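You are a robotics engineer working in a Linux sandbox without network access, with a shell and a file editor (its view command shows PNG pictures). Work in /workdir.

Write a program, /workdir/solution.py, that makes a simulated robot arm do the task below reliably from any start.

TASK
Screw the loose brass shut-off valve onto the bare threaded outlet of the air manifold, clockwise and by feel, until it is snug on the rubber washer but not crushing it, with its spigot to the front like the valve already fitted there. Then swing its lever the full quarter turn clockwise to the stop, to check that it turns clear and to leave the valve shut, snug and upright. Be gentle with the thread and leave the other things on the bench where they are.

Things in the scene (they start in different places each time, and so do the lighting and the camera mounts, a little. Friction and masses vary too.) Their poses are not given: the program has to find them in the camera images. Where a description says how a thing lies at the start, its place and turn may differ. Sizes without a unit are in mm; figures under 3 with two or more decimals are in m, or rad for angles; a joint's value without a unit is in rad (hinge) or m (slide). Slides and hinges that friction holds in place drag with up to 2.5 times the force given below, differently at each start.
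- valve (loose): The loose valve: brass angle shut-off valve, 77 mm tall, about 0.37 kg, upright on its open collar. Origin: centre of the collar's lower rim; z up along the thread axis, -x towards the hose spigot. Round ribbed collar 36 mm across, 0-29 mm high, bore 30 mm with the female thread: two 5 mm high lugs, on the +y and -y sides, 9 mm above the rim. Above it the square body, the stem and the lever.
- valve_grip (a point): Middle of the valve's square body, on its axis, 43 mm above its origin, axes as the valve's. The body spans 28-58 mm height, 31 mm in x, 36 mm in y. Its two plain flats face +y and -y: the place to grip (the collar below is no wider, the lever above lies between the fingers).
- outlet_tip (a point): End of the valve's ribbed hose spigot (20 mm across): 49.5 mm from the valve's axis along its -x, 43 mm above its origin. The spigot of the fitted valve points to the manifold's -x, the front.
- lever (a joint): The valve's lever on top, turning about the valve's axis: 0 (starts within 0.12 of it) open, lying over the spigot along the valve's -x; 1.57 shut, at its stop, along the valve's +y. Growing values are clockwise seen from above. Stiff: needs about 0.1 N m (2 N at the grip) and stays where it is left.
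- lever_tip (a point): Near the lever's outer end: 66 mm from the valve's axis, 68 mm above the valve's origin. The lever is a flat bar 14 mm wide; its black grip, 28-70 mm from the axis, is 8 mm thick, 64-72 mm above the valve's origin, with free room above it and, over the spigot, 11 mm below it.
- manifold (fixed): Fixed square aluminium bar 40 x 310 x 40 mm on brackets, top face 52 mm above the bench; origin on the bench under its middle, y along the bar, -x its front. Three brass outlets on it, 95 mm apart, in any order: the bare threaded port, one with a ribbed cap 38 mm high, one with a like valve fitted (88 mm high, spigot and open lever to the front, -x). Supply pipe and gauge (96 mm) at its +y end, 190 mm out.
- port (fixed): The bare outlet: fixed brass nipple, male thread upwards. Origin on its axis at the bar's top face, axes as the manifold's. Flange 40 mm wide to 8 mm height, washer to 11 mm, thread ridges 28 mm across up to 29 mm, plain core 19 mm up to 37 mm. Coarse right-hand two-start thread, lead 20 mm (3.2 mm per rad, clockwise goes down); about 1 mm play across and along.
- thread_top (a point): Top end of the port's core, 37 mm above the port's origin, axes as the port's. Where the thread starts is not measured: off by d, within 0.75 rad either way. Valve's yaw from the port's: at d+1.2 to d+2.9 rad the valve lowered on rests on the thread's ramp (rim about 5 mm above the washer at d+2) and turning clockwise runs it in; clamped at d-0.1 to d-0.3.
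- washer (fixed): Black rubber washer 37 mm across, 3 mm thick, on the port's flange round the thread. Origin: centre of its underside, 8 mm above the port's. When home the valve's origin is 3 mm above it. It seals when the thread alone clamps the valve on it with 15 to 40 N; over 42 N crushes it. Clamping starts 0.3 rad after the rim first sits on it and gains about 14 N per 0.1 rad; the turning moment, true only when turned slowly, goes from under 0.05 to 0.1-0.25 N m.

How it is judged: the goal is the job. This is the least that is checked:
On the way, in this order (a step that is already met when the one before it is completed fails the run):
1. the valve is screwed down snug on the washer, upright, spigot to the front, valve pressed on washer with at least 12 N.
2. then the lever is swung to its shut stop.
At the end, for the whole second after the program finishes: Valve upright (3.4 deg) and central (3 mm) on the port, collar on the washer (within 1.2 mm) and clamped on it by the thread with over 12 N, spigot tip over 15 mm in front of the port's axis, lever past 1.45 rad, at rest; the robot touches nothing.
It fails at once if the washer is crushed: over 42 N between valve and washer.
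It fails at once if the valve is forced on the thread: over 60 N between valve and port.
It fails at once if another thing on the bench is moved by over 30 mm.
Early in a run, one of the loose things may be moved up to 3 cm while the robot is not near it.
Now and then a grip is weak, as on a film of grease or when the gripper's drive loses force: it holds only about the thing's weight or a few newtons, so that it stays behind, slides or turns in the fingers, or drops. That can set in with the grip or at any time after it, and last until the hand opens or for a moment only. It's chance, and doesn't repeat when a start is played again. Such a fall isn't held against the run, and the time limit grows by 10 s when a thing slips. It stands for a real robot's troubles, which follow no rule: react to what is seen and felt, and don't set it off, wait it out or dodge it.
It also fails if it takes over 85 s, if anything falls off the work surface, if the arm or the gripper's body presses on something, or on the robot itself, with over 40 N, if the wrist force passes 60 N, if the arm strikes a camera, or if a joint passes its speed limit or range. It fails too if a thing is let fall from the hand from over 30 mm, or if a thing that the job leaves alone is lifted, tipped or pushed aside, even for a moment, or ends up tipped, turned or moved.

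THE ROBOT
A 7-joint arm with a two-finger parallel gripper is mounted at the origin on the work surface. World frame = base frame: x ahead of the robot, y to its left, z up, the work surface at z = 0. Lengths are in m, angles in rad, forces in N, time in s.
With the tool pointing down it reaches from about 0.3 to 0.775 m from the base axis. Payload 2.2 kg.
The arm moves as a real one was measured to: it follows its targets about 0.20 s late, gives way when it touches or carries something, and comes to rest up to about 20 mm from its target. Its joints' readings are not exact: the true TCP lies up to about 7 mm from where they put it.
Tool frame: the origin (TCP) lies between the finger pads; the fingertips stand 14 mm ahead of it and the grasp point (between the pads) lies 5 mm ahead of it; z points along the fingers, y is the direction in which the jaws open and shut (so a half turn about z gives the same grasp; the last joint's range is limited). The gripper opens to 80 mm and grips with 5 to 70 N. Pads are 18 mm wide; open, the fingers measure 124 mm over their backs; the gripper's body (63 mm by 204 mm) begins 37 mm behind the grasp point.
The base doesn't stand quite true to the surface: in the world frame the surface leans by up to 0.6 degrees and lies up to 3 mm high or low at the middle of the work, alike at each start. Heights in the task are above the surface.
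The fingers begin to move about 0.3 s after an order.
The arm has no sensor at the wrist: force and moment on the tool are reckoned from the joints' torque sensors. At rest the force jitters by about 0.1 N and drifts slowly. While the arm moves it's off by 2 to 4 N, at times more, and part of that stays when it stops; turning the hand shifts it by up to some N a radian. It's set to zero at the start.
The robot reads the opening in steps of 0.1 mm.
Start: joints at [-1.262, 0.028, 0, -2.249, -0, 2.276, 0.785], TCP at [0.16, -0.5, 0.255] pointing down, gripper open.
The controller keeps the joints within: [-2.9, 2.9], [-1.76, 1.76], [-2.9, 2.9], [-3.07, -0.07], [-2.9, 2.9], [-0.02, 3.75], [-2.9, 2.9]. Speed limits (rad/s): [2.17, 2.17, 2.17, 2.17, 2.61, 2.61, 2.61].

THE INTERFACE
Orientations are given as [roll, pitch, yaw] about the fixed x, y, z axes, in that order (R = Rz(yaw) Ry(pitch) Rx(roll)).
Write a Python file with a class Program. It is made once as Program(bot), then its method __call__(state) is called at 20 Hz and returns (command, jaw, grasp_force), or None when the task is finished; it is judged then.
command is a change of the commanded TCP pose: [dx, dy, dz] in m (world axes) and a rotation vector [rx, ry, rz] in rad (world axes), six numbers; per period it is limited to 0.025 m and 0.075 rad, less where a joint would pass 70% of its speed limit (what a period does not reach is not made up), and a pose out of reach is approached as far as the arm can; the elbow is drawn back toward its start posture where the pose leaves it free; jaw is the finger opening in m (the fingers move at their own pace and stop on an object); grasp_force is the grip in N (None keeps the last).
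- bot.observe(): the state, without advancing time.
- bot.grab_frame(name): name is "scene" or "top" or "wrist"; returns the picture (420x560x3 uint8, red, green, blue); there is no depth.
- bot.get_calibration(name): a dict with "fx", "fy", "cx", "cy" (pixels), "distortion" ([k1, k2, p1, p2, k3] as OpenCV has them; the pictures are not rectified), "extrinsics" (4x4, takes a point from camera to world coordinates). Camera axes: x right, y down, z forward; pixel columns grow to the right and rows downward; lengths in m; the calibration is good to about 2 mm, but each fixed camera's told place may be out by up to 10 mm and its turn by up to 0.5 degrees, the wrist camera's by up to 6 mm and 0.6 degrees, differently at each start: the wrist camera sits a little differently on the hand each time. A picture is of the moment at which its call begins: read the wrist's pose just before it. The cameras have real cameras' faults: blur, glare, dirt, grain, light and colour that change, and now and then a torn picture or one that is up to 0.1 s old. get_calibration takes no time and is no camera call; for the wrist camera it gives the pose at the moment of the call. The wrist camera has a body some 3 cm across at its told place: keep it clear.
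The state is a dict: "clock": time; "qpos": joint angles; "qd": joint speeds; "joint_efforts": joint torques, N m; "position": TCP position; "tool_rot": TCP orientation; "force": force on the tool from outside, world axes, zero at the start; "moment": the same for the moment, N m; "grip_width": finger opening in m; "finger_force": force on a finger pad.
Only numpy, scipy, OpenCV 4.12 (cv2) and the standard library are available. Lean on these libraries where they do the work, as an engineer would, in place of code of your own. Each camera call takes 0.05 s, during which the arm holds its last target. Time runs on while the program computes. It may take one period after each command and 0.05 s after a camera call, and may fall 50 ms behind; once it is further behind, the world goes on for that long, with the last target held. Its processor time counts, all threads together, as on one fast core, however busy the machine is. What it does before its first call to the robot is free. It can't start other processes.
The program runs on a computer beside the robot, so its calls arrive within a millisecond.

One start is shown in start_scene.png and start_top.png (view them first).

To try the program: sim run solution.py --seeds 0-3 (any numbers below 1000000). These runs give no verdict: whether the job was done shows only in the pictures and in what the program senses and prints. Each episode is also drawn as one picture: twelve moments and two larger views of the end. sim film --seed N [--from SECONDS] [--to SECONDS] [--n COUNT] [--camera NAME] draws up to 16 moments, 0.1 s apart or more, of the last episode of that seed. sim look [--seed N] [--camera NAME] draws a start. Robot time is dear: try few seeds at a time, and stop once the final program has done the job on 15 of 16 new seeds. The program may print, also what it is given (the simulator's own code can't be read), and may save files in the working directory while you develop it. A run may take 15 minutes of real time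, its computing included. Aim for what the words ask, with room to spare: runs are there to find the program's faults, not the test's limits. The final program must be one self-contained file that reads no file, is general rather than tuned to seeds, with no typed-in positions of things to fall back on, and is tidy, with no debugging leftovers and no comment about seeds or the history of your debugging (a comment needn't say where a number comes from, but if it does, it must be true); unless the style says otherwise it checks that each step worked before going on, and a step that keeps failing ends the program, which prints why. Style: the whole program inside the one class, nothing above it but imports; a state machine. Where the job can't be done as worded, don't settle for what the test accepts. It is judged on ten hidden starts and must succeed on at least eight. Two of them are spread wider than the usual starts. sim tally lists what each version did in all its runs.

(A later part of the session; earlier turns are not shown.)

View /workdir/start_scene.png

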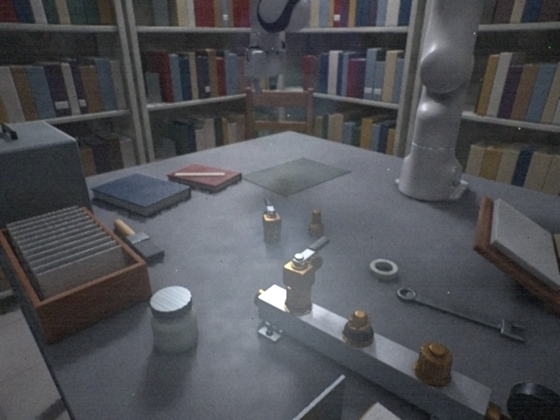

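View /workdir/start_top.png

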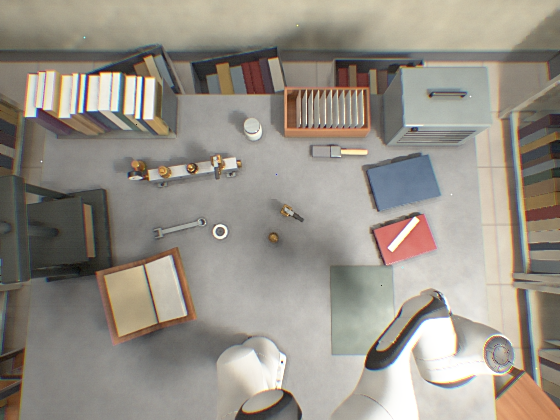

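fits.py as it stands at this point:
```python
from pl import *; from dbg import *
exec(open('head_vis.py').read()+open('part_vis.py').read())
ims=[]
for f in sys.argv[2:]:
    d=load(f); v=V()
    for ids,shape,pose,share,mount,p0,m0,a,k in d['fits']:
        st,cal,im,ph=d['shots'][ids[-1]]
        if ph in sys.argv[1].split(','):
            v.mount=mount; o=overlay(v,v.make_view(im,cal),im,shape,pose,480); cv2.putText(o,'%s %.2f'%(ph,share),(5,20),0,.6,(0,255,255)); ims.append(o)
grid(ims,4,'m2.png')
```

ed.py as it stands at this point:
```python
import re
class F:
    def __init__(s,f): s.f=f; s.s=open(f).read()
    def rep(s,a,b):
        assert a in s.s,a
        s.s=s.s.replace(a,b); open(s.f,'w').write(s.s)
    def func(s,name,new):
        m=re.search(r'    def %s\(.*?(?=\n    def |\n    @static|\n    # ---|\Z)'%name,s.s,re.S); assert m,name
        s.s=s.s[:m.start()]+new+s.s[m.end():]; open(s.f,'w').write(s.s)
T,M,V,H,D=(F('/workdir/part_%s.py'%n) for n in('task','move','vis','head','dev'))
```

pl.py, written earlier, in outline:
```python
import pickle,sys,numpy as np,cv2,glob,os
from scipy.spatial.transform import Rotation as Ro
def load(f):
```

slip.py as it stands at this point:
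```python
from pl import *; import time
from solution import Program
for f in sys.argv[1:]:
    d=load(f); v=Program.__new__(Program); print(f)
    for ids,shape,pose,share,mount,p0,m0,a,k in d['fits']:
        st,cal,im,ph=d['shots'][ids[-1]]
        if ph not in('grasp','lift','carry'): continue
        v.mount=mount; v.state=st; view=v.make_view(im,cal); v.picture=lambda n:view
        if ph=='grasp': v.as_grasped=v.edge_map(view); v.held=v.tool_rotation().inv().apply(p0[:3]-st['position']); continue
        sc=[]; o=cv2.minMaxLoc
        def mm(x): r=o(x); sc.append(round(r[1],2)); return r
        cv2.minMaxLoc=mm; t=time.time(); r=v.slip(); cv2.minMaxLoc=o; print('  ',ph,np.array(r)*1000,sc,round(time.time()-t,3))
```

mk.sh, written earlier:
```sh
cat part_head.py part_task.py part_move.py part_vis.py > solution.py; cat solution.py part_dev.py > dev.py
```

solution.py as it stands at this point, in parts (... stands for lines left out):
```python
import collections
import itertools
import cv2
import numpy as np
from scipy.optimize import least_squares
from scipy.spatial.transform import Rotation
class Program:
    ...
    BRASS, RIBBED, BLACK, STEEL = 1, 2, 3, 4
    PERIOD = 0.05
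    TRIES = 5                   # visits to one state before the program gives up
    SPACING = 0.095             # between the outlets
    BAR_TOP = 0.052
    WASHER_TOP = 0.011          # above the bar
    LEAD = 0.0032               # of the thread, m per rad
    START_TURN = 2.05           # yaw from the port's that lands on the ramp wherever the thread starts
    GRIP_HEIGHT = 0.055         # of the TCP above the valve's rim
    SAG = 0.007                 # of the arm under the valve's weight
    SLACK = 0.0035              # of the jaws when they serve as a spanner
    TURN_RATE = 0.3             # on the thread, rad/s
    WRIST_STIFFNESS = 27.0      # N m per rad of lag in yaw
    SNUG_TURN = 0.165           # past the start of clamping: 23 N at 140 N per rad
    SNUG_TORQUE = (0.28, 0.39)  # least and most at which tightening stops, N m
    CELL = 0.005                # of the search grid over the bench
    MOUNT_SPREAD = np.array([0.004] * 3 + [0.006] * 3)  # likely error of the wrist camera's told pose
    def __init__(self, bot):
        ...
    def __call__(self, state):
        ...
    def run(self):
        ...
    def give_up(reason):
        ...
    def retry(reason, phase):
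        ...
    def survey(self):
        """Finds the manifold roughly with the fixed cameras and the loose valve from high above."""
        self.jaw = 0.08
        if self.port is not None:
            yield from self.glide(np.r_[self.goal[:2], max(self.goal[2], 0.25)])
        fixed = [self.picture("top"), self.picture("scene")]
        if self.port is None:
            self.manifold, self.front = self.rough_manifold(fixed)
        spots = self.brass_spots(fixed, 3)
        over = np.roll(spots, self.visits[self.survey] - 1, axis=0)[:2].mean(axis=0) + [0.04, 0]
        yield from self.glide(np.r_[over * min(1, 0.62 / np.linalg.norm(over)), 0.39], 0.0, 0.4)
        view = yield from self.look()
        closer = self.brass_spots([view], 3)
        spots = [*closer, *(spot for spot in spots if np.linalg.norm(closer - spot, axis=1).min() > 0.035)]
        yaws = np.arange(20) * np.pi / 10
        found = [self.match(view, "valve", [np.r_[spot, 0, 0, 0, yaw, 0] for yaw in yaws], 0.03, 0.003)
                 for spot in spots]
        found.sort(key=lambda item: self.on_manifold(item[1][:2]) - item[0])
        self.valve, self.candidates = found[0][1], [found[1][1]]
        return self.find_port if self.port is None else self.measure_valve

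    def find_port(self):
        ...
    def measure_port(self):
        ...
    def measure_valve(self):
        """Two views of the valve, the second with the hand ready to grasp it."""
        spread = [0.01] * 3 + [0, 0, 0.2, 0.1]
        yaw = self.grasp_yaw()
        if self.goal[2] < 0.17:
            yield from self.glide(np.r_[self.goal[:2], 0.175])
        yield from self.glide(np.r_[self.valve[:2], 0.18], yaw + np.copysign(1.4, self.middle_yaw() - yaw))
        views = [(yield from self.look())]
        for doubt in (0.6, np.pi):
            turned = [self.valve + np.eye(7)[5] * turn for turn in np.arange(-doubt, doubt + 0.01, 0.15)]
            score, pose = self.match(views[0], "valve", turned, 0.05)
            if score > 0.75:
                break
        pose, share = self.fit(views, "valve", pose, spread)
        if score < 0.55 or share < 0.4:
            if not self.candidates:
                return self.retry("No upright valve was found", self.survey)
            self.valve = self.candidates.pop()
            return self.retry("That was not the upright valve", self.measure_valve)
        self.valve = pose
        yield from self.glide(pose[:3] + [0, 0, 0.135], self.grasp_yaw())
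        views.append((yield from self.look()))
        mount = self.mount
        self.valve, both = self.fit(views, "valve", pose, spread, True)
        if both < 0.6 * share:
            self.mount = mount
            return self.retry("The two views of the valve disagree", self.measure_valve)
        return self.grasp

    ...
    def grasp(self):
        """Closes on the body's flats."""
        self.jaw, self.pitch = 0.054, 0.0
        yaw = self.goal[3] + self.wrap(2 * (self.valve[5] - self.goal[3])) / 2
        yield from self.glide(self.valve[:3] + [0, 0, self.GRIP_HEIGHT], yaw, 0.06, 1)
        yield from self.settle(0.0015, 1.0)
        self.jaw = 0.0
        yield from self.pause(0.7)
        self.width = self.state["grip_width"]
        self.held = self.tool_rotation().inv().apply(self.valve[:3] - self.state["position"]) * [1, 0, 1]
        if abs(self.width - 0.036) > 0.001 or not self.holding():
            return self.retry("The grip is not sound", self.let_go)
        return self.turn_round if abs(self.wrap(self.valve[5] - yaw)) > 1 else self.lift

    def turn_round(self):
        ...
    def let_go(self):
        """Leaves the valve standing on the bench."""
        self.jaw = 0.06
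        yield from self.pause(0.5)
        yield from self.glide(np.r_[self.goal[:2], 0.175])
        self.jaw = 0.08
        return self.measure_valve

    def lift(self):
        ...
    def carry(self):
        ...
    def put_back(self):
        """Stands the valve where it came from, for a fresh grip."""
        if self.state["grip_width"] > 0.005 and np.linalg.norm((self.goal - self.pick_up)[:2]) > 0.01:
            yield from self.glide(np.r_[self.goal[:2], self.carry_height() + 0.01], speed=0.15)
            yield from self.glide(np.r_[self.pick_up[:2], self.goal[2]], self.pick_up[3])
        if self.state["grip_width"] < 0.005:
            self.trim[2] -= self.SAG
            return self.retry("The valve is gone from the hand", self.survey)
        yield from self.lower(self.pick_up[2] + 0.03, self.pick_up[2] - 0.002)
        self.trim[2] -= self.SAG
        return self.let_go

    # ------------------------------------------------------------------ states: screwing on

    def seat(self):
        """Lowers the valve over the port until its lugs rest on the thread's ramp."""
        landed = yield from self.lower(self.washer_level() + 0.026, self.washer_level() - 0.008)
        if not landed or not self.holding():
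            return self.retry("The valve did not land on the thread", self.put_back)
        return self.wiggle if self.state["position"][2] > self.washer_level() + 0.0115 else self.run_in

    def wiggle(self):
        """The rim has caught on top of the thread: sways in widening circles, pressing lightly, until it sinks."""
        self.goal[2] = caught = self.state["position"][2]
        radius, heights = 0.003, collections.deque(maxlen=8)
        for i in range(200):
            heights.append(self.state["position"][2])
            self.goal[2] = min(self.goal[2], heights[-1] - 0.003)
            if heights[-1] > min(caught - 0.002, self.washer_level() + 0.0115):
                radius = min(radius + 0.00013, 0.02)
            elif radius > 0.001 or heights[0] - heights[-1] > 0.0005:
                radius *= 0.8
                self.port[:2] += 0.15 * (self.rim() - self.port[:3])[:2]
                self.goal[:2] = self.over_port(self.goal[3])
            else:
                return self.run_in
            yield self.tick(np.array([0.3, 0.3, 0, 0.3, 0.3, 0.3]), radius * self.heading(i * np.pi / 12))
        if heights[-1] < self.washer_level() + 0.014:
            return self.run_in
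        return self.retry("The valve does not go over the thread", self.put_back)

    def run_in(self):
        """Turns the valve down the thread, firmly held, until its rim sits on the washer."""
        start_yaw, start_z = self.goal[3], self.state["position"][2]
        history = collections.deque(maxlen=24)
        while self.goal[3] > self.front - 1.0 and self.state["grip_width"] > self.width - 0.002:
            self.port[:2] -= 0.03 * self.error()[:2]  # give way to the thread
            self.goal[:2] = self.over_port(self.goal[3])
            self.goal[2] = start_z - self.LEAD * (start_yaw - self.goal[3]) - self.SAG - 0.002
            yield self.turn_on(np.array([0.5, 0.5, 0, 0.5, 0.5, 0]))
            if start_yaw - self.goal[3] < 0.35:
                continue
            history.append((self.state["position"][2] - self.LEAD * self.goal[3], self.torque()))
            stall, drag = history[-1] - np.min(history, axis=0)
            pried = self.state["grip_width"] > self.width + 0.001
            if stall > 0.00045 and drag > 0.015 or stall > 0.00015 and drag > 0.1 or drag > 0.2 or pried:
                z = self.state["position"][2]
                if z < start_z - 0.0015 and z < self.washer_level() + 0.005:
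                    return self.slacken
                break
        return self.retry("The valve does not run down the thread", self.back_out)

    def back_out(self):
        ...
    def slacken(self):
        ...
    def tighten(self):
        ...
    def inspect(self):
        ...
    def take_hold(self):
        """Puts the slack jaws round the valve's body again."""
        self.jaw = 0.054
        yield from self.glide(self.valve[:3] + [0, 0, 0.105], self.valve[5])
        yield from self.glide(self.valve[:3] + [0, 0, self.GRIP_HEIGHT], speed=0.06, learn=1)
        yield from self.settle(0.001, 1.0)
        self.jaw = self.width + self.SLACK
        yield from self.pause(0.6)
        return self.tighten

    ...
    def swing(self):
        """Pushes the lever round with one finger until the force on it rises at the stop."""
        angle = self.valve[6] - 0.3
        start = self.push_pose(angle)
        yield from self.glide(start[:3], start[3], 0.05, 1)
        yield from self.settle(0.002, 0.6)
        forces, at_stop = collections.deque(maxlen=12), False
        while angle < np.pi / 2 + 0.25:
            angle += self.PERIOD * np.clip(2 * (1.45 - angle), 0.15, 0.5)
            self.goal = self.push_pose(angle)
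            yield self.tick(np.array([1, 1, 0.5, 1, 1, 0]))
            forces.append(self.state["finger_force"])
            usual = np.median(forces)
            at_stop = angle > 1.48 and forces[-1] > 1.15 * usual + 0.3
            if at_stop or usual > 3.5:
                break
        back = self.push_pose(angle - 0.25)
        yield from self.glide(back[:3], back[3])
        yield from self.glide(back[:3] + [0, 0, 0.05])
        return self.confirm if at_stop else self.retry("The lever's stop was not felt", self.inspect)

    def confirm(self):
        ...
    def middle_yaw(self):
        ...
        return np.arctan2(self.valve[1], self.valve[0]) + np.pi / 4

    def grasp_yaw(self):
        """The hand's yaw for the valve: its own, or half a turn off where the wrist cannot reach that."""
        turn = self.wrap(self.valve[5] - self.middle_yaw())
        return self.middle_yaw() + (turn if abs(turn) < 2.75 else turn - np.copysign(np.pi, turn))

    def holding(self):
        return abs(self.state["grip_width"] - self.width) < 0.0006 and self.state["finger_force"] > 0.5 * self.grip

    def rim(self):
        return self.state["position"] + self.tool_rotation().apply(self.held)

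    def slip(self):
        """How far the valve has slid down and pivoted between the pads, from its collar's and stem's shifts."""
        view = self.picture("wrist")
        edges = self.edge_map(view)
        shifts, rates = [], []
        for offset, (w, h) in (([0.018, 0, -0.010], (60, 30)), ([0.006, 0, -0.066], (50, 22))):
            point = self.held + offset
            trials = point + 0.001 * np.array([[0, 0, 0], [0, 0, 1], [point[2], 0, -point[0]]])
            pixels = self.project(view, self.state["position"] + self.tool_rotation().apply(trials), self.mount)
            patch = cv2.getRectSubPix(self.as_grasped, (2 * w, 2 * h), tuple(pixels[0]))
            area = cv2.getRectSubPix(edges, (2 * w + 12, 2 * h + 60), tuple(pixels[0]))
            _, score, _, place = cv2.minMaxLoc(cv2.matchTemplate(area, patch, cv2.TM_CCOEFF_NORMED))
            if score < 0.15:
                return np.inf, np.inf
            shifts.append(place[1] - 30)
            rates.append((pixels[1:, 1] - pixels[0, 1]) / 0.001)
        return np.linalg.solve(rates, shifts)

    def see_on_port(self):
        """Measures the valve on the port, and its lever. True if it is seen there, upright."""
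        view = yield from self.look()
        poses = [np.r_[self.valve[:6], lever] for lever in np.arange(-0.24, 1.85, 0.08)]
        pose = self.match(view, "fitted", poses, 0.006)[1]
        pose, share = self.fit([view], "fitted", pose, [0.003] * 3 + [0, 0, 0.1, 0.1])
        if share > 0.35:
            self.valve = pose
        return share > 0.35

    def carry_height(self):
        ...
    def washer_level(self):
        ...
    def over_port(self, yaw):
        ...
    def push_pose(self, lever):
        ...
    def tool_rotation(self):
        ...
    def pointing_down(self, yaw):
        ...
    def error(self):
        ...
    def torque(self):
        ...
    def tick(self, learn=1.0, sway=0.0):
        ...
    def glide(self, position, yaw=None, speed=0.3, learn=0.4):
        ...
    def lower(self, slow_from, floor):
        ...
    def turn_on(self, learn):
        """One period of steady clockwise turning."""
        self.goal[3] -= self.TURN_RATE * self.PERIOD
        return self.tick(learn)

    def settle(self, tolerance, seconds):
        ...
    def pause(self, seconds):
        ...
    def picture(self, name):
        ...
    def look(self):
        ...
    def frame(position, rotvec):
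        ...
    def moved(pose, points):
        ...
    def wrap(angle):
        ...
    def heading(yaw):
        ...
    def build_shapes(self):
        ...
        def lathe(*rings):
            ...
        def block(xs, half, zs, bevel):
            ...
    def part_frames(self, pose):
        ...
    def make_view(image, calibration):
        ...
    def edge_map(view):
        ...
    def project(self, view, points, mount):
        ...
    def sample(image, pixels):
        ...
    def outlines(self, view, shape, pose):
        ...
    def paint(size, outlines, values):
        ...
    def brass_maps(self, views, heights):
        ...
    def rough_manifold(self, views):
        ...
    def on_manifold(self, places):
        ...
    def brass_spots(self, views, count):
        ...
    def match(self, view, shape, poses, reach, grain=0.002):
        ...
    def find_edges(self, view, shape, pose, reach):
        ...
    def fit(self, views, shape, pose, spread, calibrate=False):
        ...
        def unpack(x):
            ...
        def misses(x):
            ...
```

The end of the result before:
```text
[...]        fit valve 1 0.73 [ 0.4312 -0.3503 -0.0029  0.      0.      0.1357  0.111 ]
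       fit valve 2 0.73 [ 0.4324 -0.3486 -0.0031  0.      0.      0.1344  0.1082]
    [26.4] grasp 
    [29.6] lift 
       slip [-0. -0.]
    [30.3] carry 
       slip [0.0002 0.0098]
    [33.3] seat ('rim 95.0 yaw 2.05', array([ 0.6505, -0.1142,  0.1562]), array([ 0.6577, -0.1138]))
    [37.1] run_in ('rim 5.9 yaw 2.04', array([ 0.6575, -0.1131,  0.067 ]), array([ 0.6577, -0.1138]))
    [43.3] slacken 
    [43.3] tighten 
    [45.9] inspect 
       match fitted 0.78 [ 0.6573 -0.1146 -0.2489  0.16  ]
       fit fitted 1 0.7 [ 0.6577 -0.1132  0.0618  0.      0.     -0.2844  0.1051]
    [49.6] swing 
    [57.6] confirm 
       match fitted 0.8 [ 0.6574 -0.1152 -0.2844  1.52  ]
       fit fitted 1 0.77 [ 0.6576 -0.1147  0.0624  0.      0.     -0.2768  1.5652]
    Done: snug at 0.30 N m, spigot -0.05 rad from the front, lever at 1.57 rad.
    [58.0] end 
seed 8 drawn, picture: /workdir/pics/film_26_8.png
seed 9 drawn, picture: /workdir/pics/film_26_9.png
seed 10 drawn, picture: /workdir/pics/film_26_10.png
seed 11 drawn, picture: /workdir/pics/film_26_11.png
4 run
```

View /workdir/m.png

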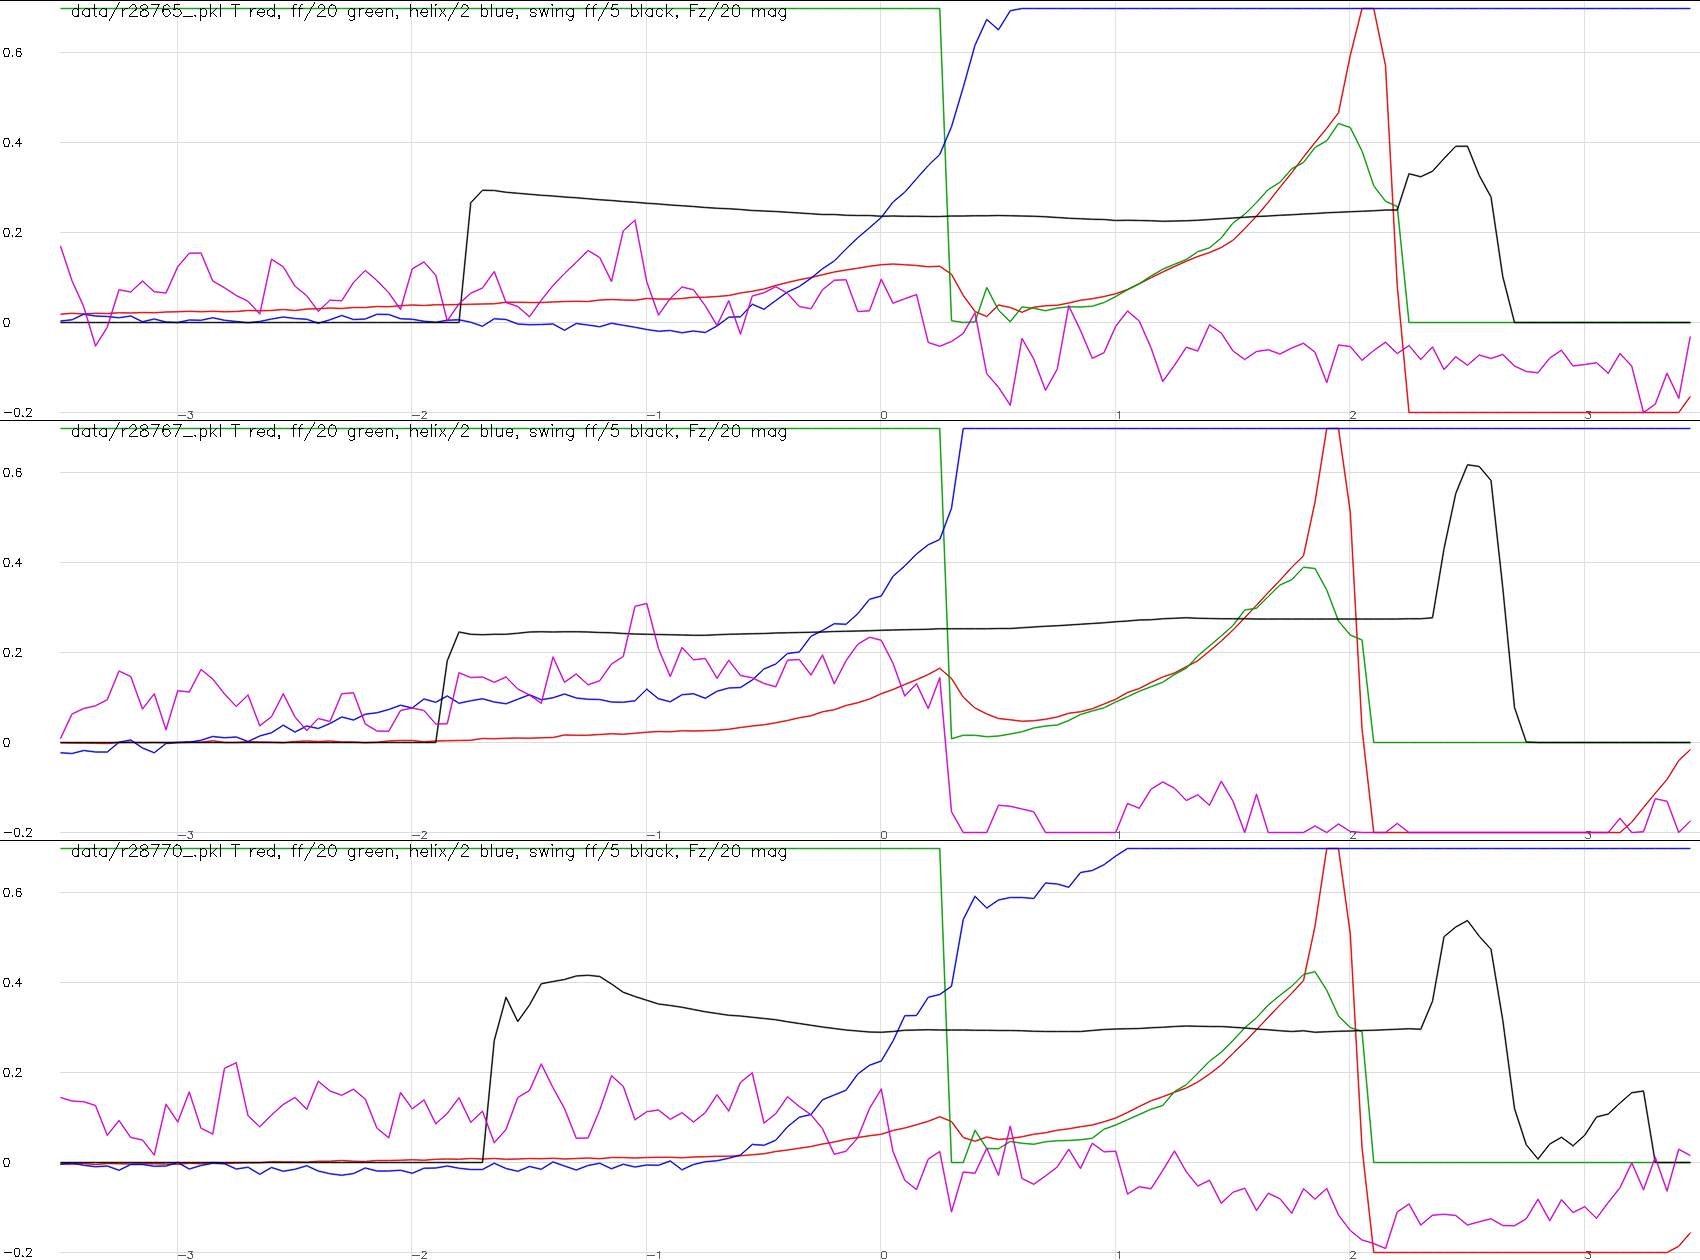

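```bash
cd /workdir && sim film --seed 10 --from 20 --to 24 --n 16 --camera wrist; python3 pl.py data/r28769_.pkl 19 24; cp m.png m3.png; python3 fits.py measure_valve data/r28770_.pkl data/r28769_.pkl
```

```text
picture: /workdir/pics/part_2_10.png
```

View /workdir/pics/part_2_10.png

View /workdir/m3.png

View /workdir/m2.png

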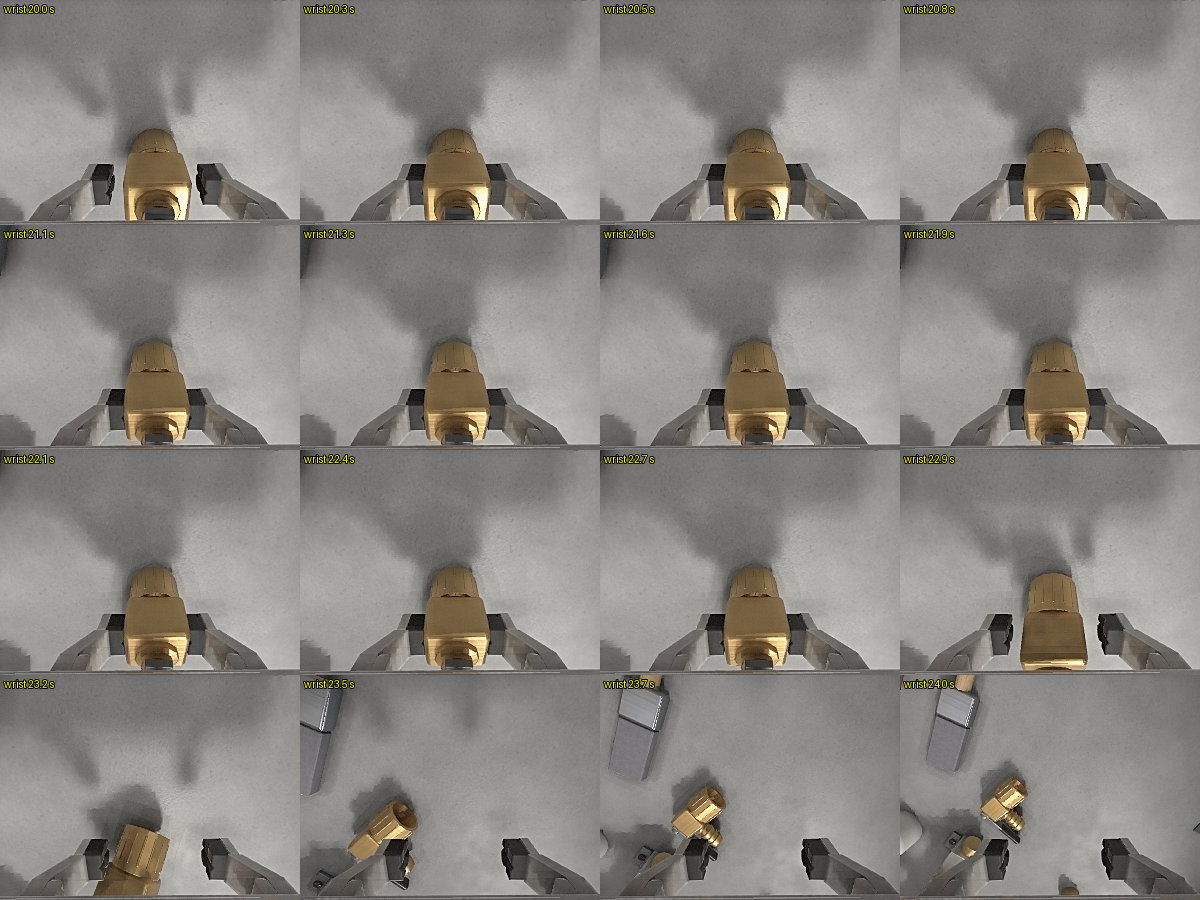

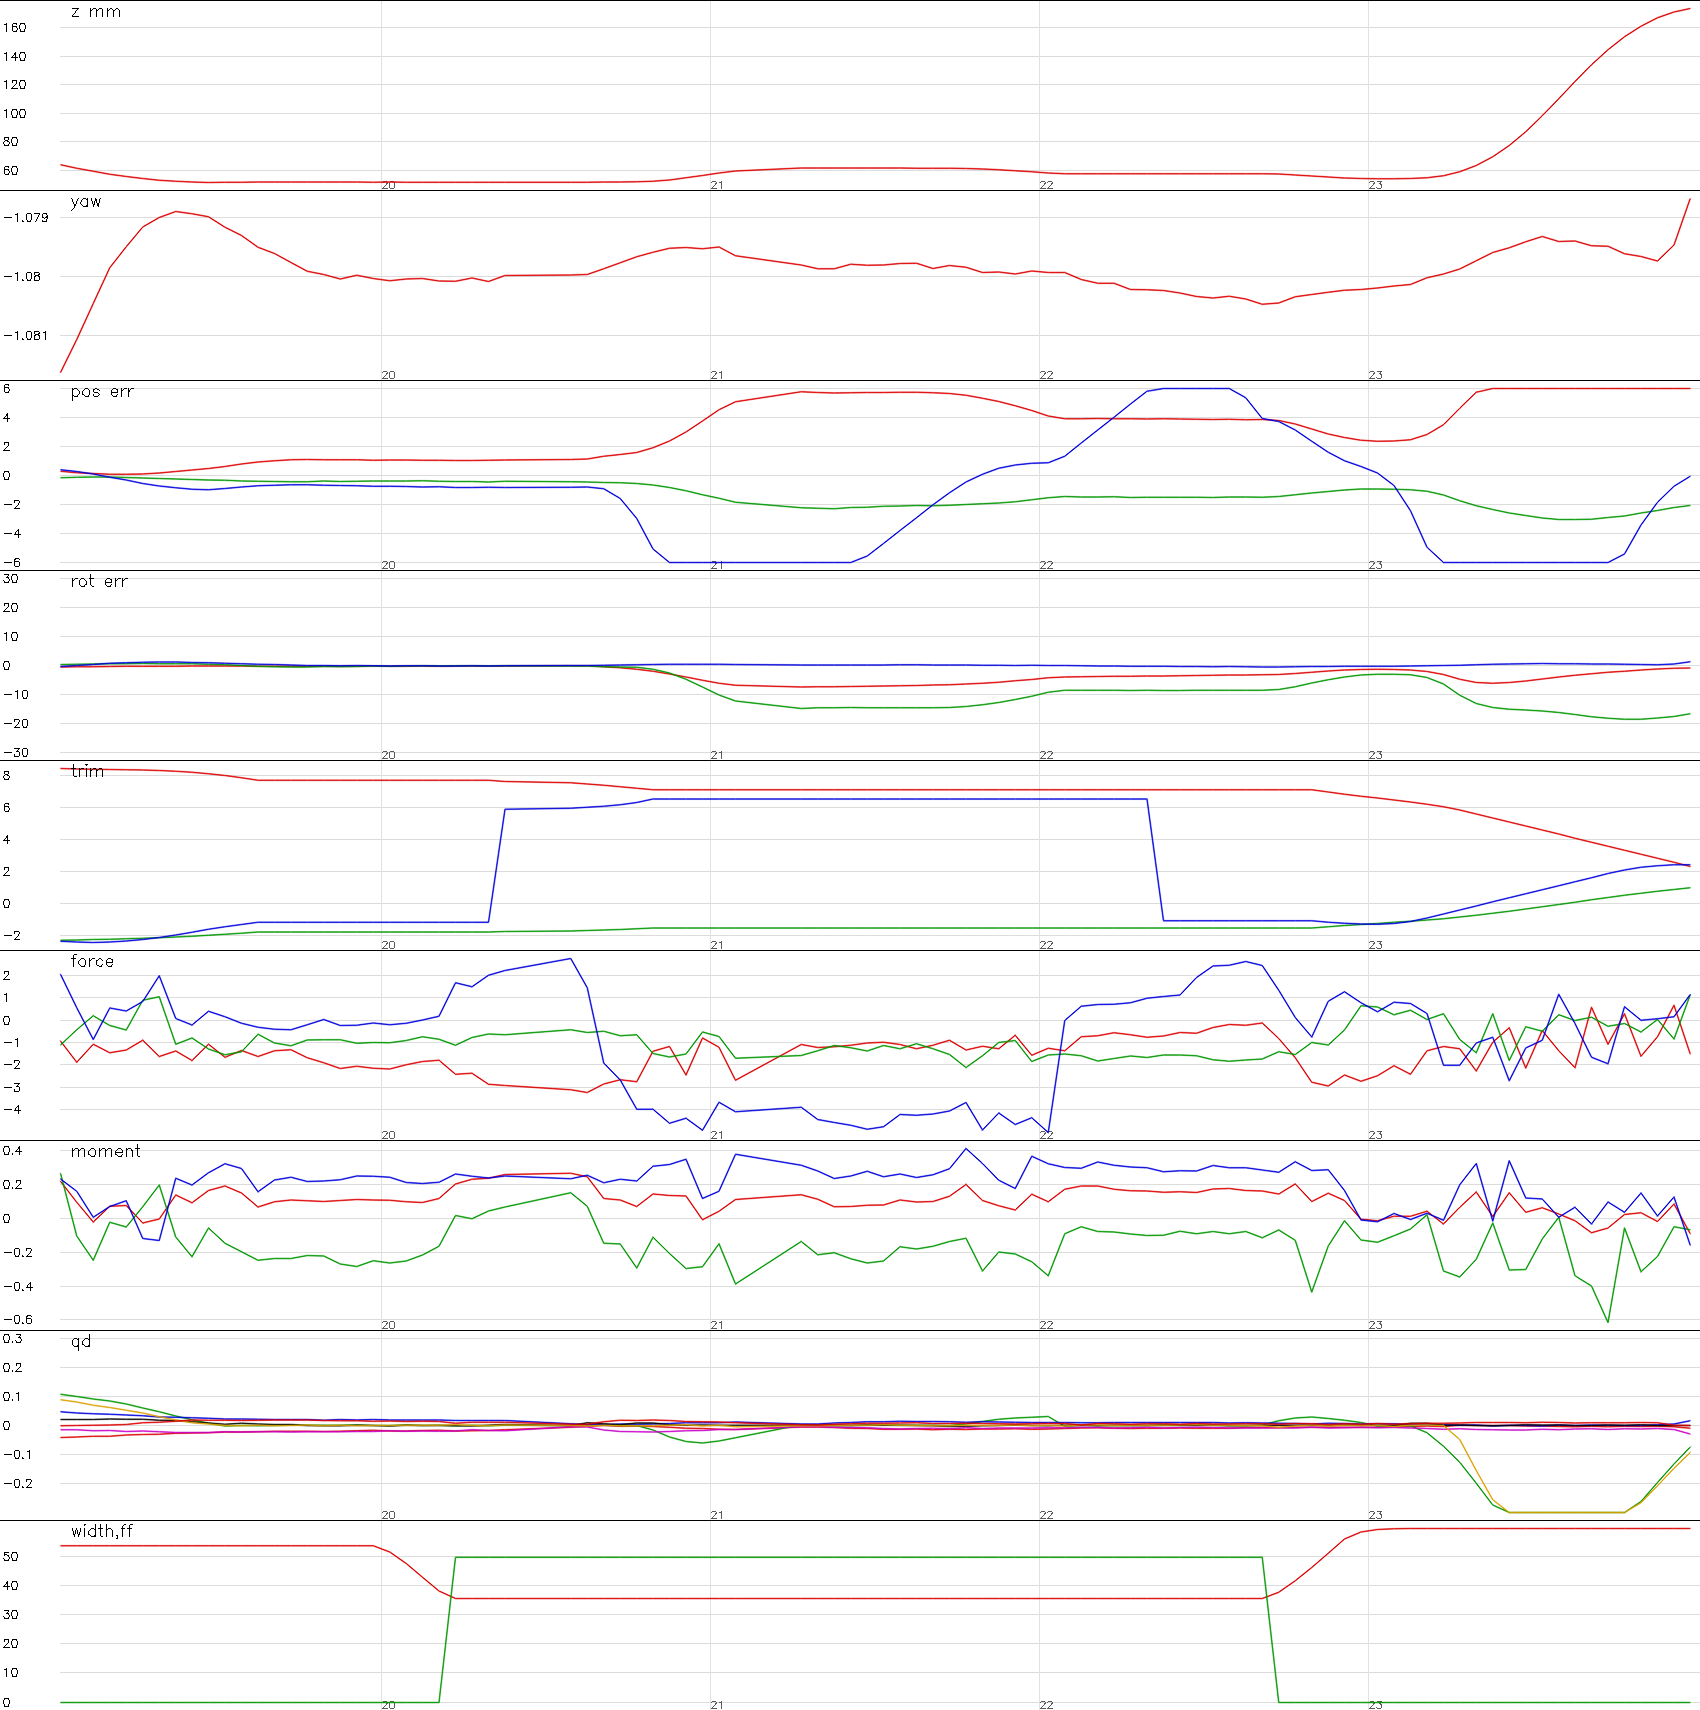

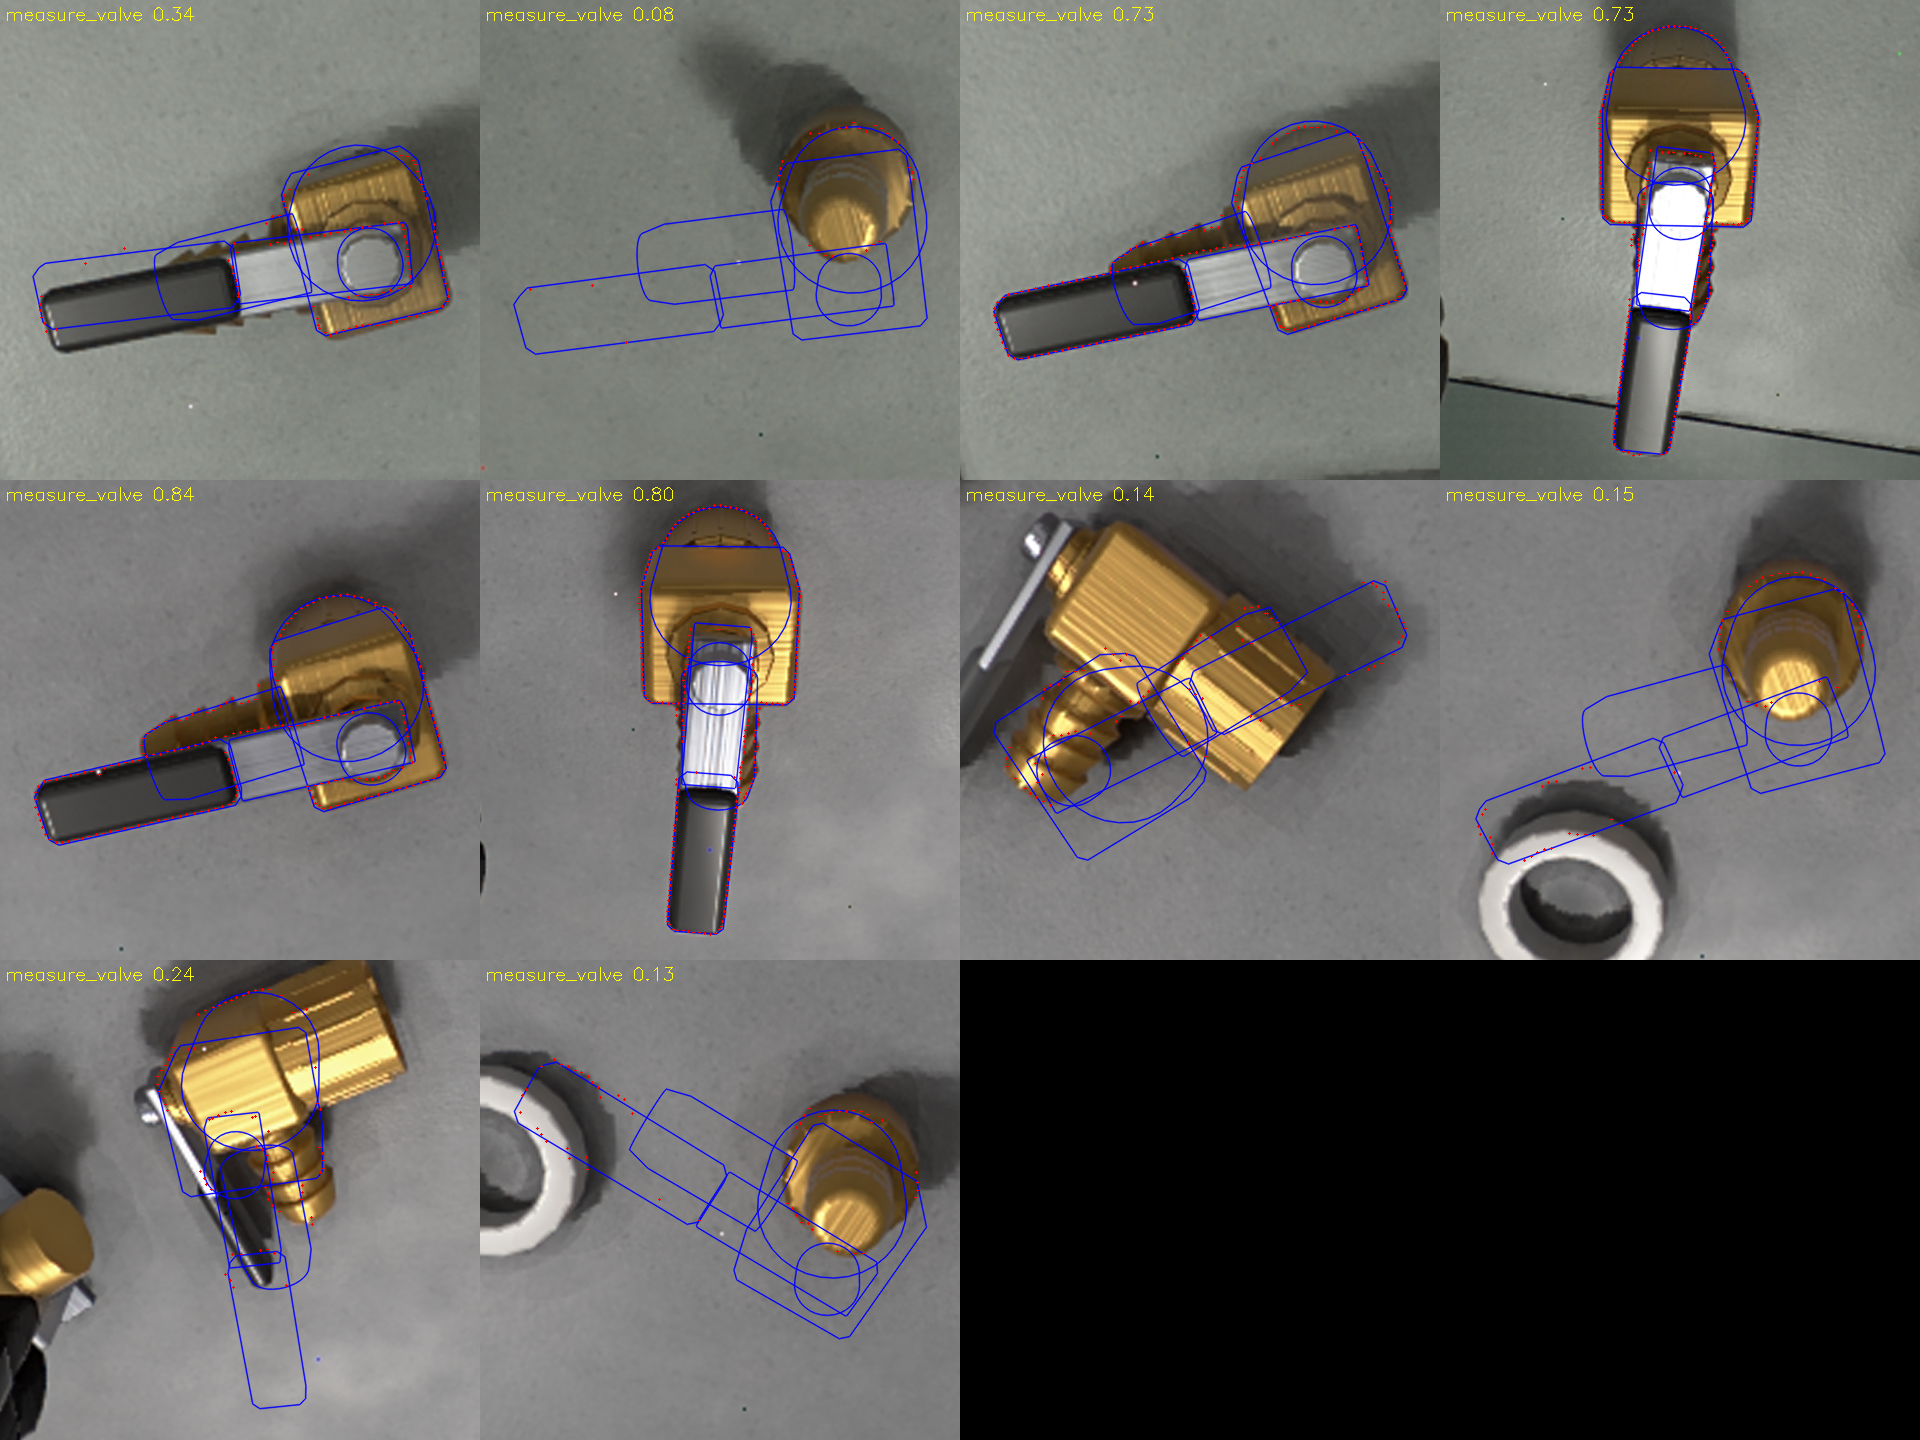

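```bash
cd /workdir && python3 - <<'E'
from ed import *
H.rep("    SAG = 0.007 ","    GRIP_OFFSET = 0.004         # of the TCP towards the spigot, where the valve's weight hangs\n    SAG = 0.007 ")
T.rep("""        yield from self.glide(self.valve[:3] + [0, 0, self.GRIP_HEIGHT], yaw, 0.06, 1)
        yield from self.settle(0.0015, 1.0)""","""        yield from self.glide(self.grip_place(), yaw, 0.06, 1)
        yield from self.settle(0.0015, 1.0)""")
T.rep('''    def holding(self):''','''    def grip_place(self):
        return self.valve[:3] - self.GRIP_OFFSET * self.heading(self.valve[5]) + [0, 0, self.GRIP_HEIGHT]

    def holding(self):''')
T.rep("""        yield from self.glide(self.valve[:3] + [0, 0, 0.105], self.valve[5])
        yield from self.glide(self.valve[:3] + [0, 0, self.GRIP_HEIGHT], speed=0.06, learn=1)
""","""        self.port[:2], self.held = self.valve[:2], np.array([self.GRIP_OFFSET, 0, self.GRIP_HEIGHT])
        yield from self.glide(self.grip_place() + [0, 0, 0.05], self.valve[5])
        yield from self.glide(self.grip_place(), speed=0.06, learn=1)
""")
T.rep("            self.goal[:2] = self.over_port(self.goal[3])\n            self.goal[2] = start_z","            self.goal[2] = start_z")
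M.rep('''        """One period of steady clockwise turning."""
        self.goal[3] -= self.TURN_RATE * self.PERIOD
''','''        """One period of steady clockwise turning about the port."""
        self.goal[3] -= self.TURN_RATE * self.PERIOD
        self.goal[:2] = self.over_port(self.goal[3])
''')
T.rep("""        self.trim[2] -= self.SAG
        return self.let_go
""","""        self.trim[2] -= self.SAG
        return self.stand_up

    def stand_up(self):
        \"\"\"Rocks a valve that has pivoted in the hand upright on its rim, so that it does not topple.\"\"\"
        lean = self.slip()[1] + self.pitch
        if not 0.06 < lean < 0.7:
            return self.let_go
        for _ in range(12):
            self.pitch -= lean / 12
            self.goal[:3] += lean / 12 * (self.GRIP_HEIGHT * self.heading(self.goal[3]) - [0, 0, 0.012])
            yield self.tick(0)
        yield from self.pause(0.3)
        return self.stand_up
""")
T.rep("""        yield from self.glide(np.r_[self.goal[:2], 0.175])
        self.jaw = 0.08
""","""        yield from self.glide(np.r_[self.goal[:2], 0.175])
        self.jaw, self.pitch = 0.08, 0.0
""")
T.rep("self.jaw, self.pitch = 0.054, 0.0","self.jaw = 0.054")
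T.rep("""        self.jaw = 0.08
        if self.port is not None:""","""        self.jaw, self.pitch = 0.08, 0.0
        if self.port is not None:""")
T.rep("(2 * w + 12, 2 * h + 60)","(2 * w + 12, 2 * h + 2 * reach)")
T.rep("place[1] - 30","place[1] - reach")
T.rep("for offset, (w, h) in (([0.018, 0, -0.010], (60, 30)), ([0.006, 0, -0.066], (50, 22))):","for offset, w, h, reach in (([0.018, 0, -0.010], 60, 30, 60), ([0.006, 0, -0.066], 50, 22, 36)):")
T.rep('pose, share = self.fit(views, "valve", pose, spread)','pose, share = self.best_fit(views[0], "valve", pose, spread)')
T.rep('self.fit([view], "fitted", pose,','self.best_fit(view, "fitted", pose,')
T.rep("np.r_[spot, 0, 0, 0, yaw, 0]","np.r_[spot, 0, 0, 0, yaw, 0.06]")
T.rep("angle - 0.25)","angle - 0.35)")
V.s+='''
    def best_fit(self, view, shape, pose, spread):
        """Fits one view, trying starts round about for as long as the fit is poor."""
        best = (pose, 0.0)
        for dx, dy in ((0, 0), (0.004, 0), (-0.004, 0), (0, 0.004), (0, -0.004)):
            start = pose + np.r_[dx, dy, np.zeros(5)]
            best = max(best, self.fit([view], shape, start, spread), key=lambda item: item[1])
            if best[1] > 0.6:
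                break
        return best
'''
V.rep("def best_fit","def best_fit")
E
sh mk.sh; python3 -m pyflakes solution.py
cat > slip.py <<'E'
from pl import *; import time
from solution import Program
for f in sys.argv[1:]:
    d=load(f); v=Program.__new__(Program); out=[]
    for j,(st,cal,im,ph) in enumerate(d['shots']):
        if ph not in('grasp','lift','carry'): continue
        fits=[x for x in d['fits'] if len(x[0])==2 and x[0][-1]<j]; mount=fits[-1][4]
        v.mount=mount; v.state=st; view=v.make_view(im,cal); v.picture=lambda n:view
        if ph=='grasp': v.as_grasped=v.edge_map(view); v.held=v.tool_rotation().inv().apply(fits[-1][2][:3]-st['position'])*[1,0,1]; continue
        sc=[]; o=cv2.minMaxLoc
        def mm(x):
            r=o(x); y=x.copy(); y[max(r[3][1]-5,0):r[3][1]+6]=0; sc.append('%.2f/%.2f'%(r[1],y.max())); return r
        cv2.minMaxLoc=mm; r=v.slip(); cv2.minMaxLoc=o; out.append('%s %s %s'%(ph,(np.array(r)*1000).round(),sc))
    print(f,*out,sep='\n   ')
E
python3 slip.py data/r32614_.pkl data/r32613_.pkl data/r32615_.pkl data/r9556_.pkl data/r9551_.pkl data/r9552_.pkl data/r21777_.pkl data/r287*.pkl
```

```text
data/r32614_.pkl
   lift [-0. -0.] ['0.82/0.34', '0.99/0.34']
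   carry [ 0. 10.] ['0.54/0.20', '0.58/0.32']
data/r32613_.pkl
   lift [ 0. 10.] ['0.54/0.30', '0.92/0.16']
   carry [0. 6.] ['0.34/0.22', '0.29/0.27']
data/r32615_.pkl
   lift [-0. -0.] ['0.81/0.32', '0.99/0.36']
   carry [-0. -0.] ['0.51/0.20', '0.46/0.37']
data/r9556_.pkl
   lift [-0. -0.] ['0.84/0.35', '0.99/0.35']
   carry [-0. -0.] ['0.55/0.24', '0.89/0.34']
   lift [-0. -0.] ['0.83/0.35', '0.99/0.34']
   carry [0. 9.] ['0.53/0.21', '0.88/0.35']
   lift [ 1. 68.] ['0.77/0.38', '0.82/0.29']
data/r9551_.pkl
   lift [-0. -0.] ['0.82/0.28', '0.98/0.20']
   lift [-0. -0.] ['0.84/0.24', '0.97/0.28']
   carry [ 5. 50.] ['0.38/0.15', '0.30/0.28']
   lift [-0. -0.] ['0.84/0.27', '0.97/0.26']
   lift [-0. -0.] ['0.83/0.25', '0.96/0.19']
   carry [0. 6.] ['0.42/0.23', '0.38/0.22']
data/r9552_.pkl
   lift [-0. -0.] ['0.81/0.25', '0.92/0.32']
   carry [-0. -0.] ['0.53/0.22', '0.67/0.19']
   lift [-0. -0.] ['0.83/0.27', '0.92/0.28']
   carry [-0. -0.] ['0.50/0.20', '0.67/0.21']
   lift [-0. -0.] ['0.84/0.28', '0.95/0.29']
data/r21777_.pkl
   lift [-0. -0.] ['0.82/0.27', '0.99/0.17']
   carry [-0. -0.] ['0.42/0.19', '0.62/0.26']
data/r28765_.pkl
   lift [-0. -0.] ['0.86/0.34', '0.99/0.42']
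   carry [-0. -0.] ['0.57/0.22', '0.47/0.25']
data/r28767_.pkl
   lift [-0. -0.] ['0.93/0.27', '0.99/0.38']
   carry [ 0. -3.] ['0.53/0.23', '0.51/0.27']
data/r28769_.pkl
   lift [  3. 243.] ['0.78/0.38', '0.56/0.25']
data/r28770_.pkl
   lift [-0. -0.] ['0.78/0.31', '0.98/0.42']
   carry [ 0. 10.] ['0.48/0.26', '0.57/0.27']
```

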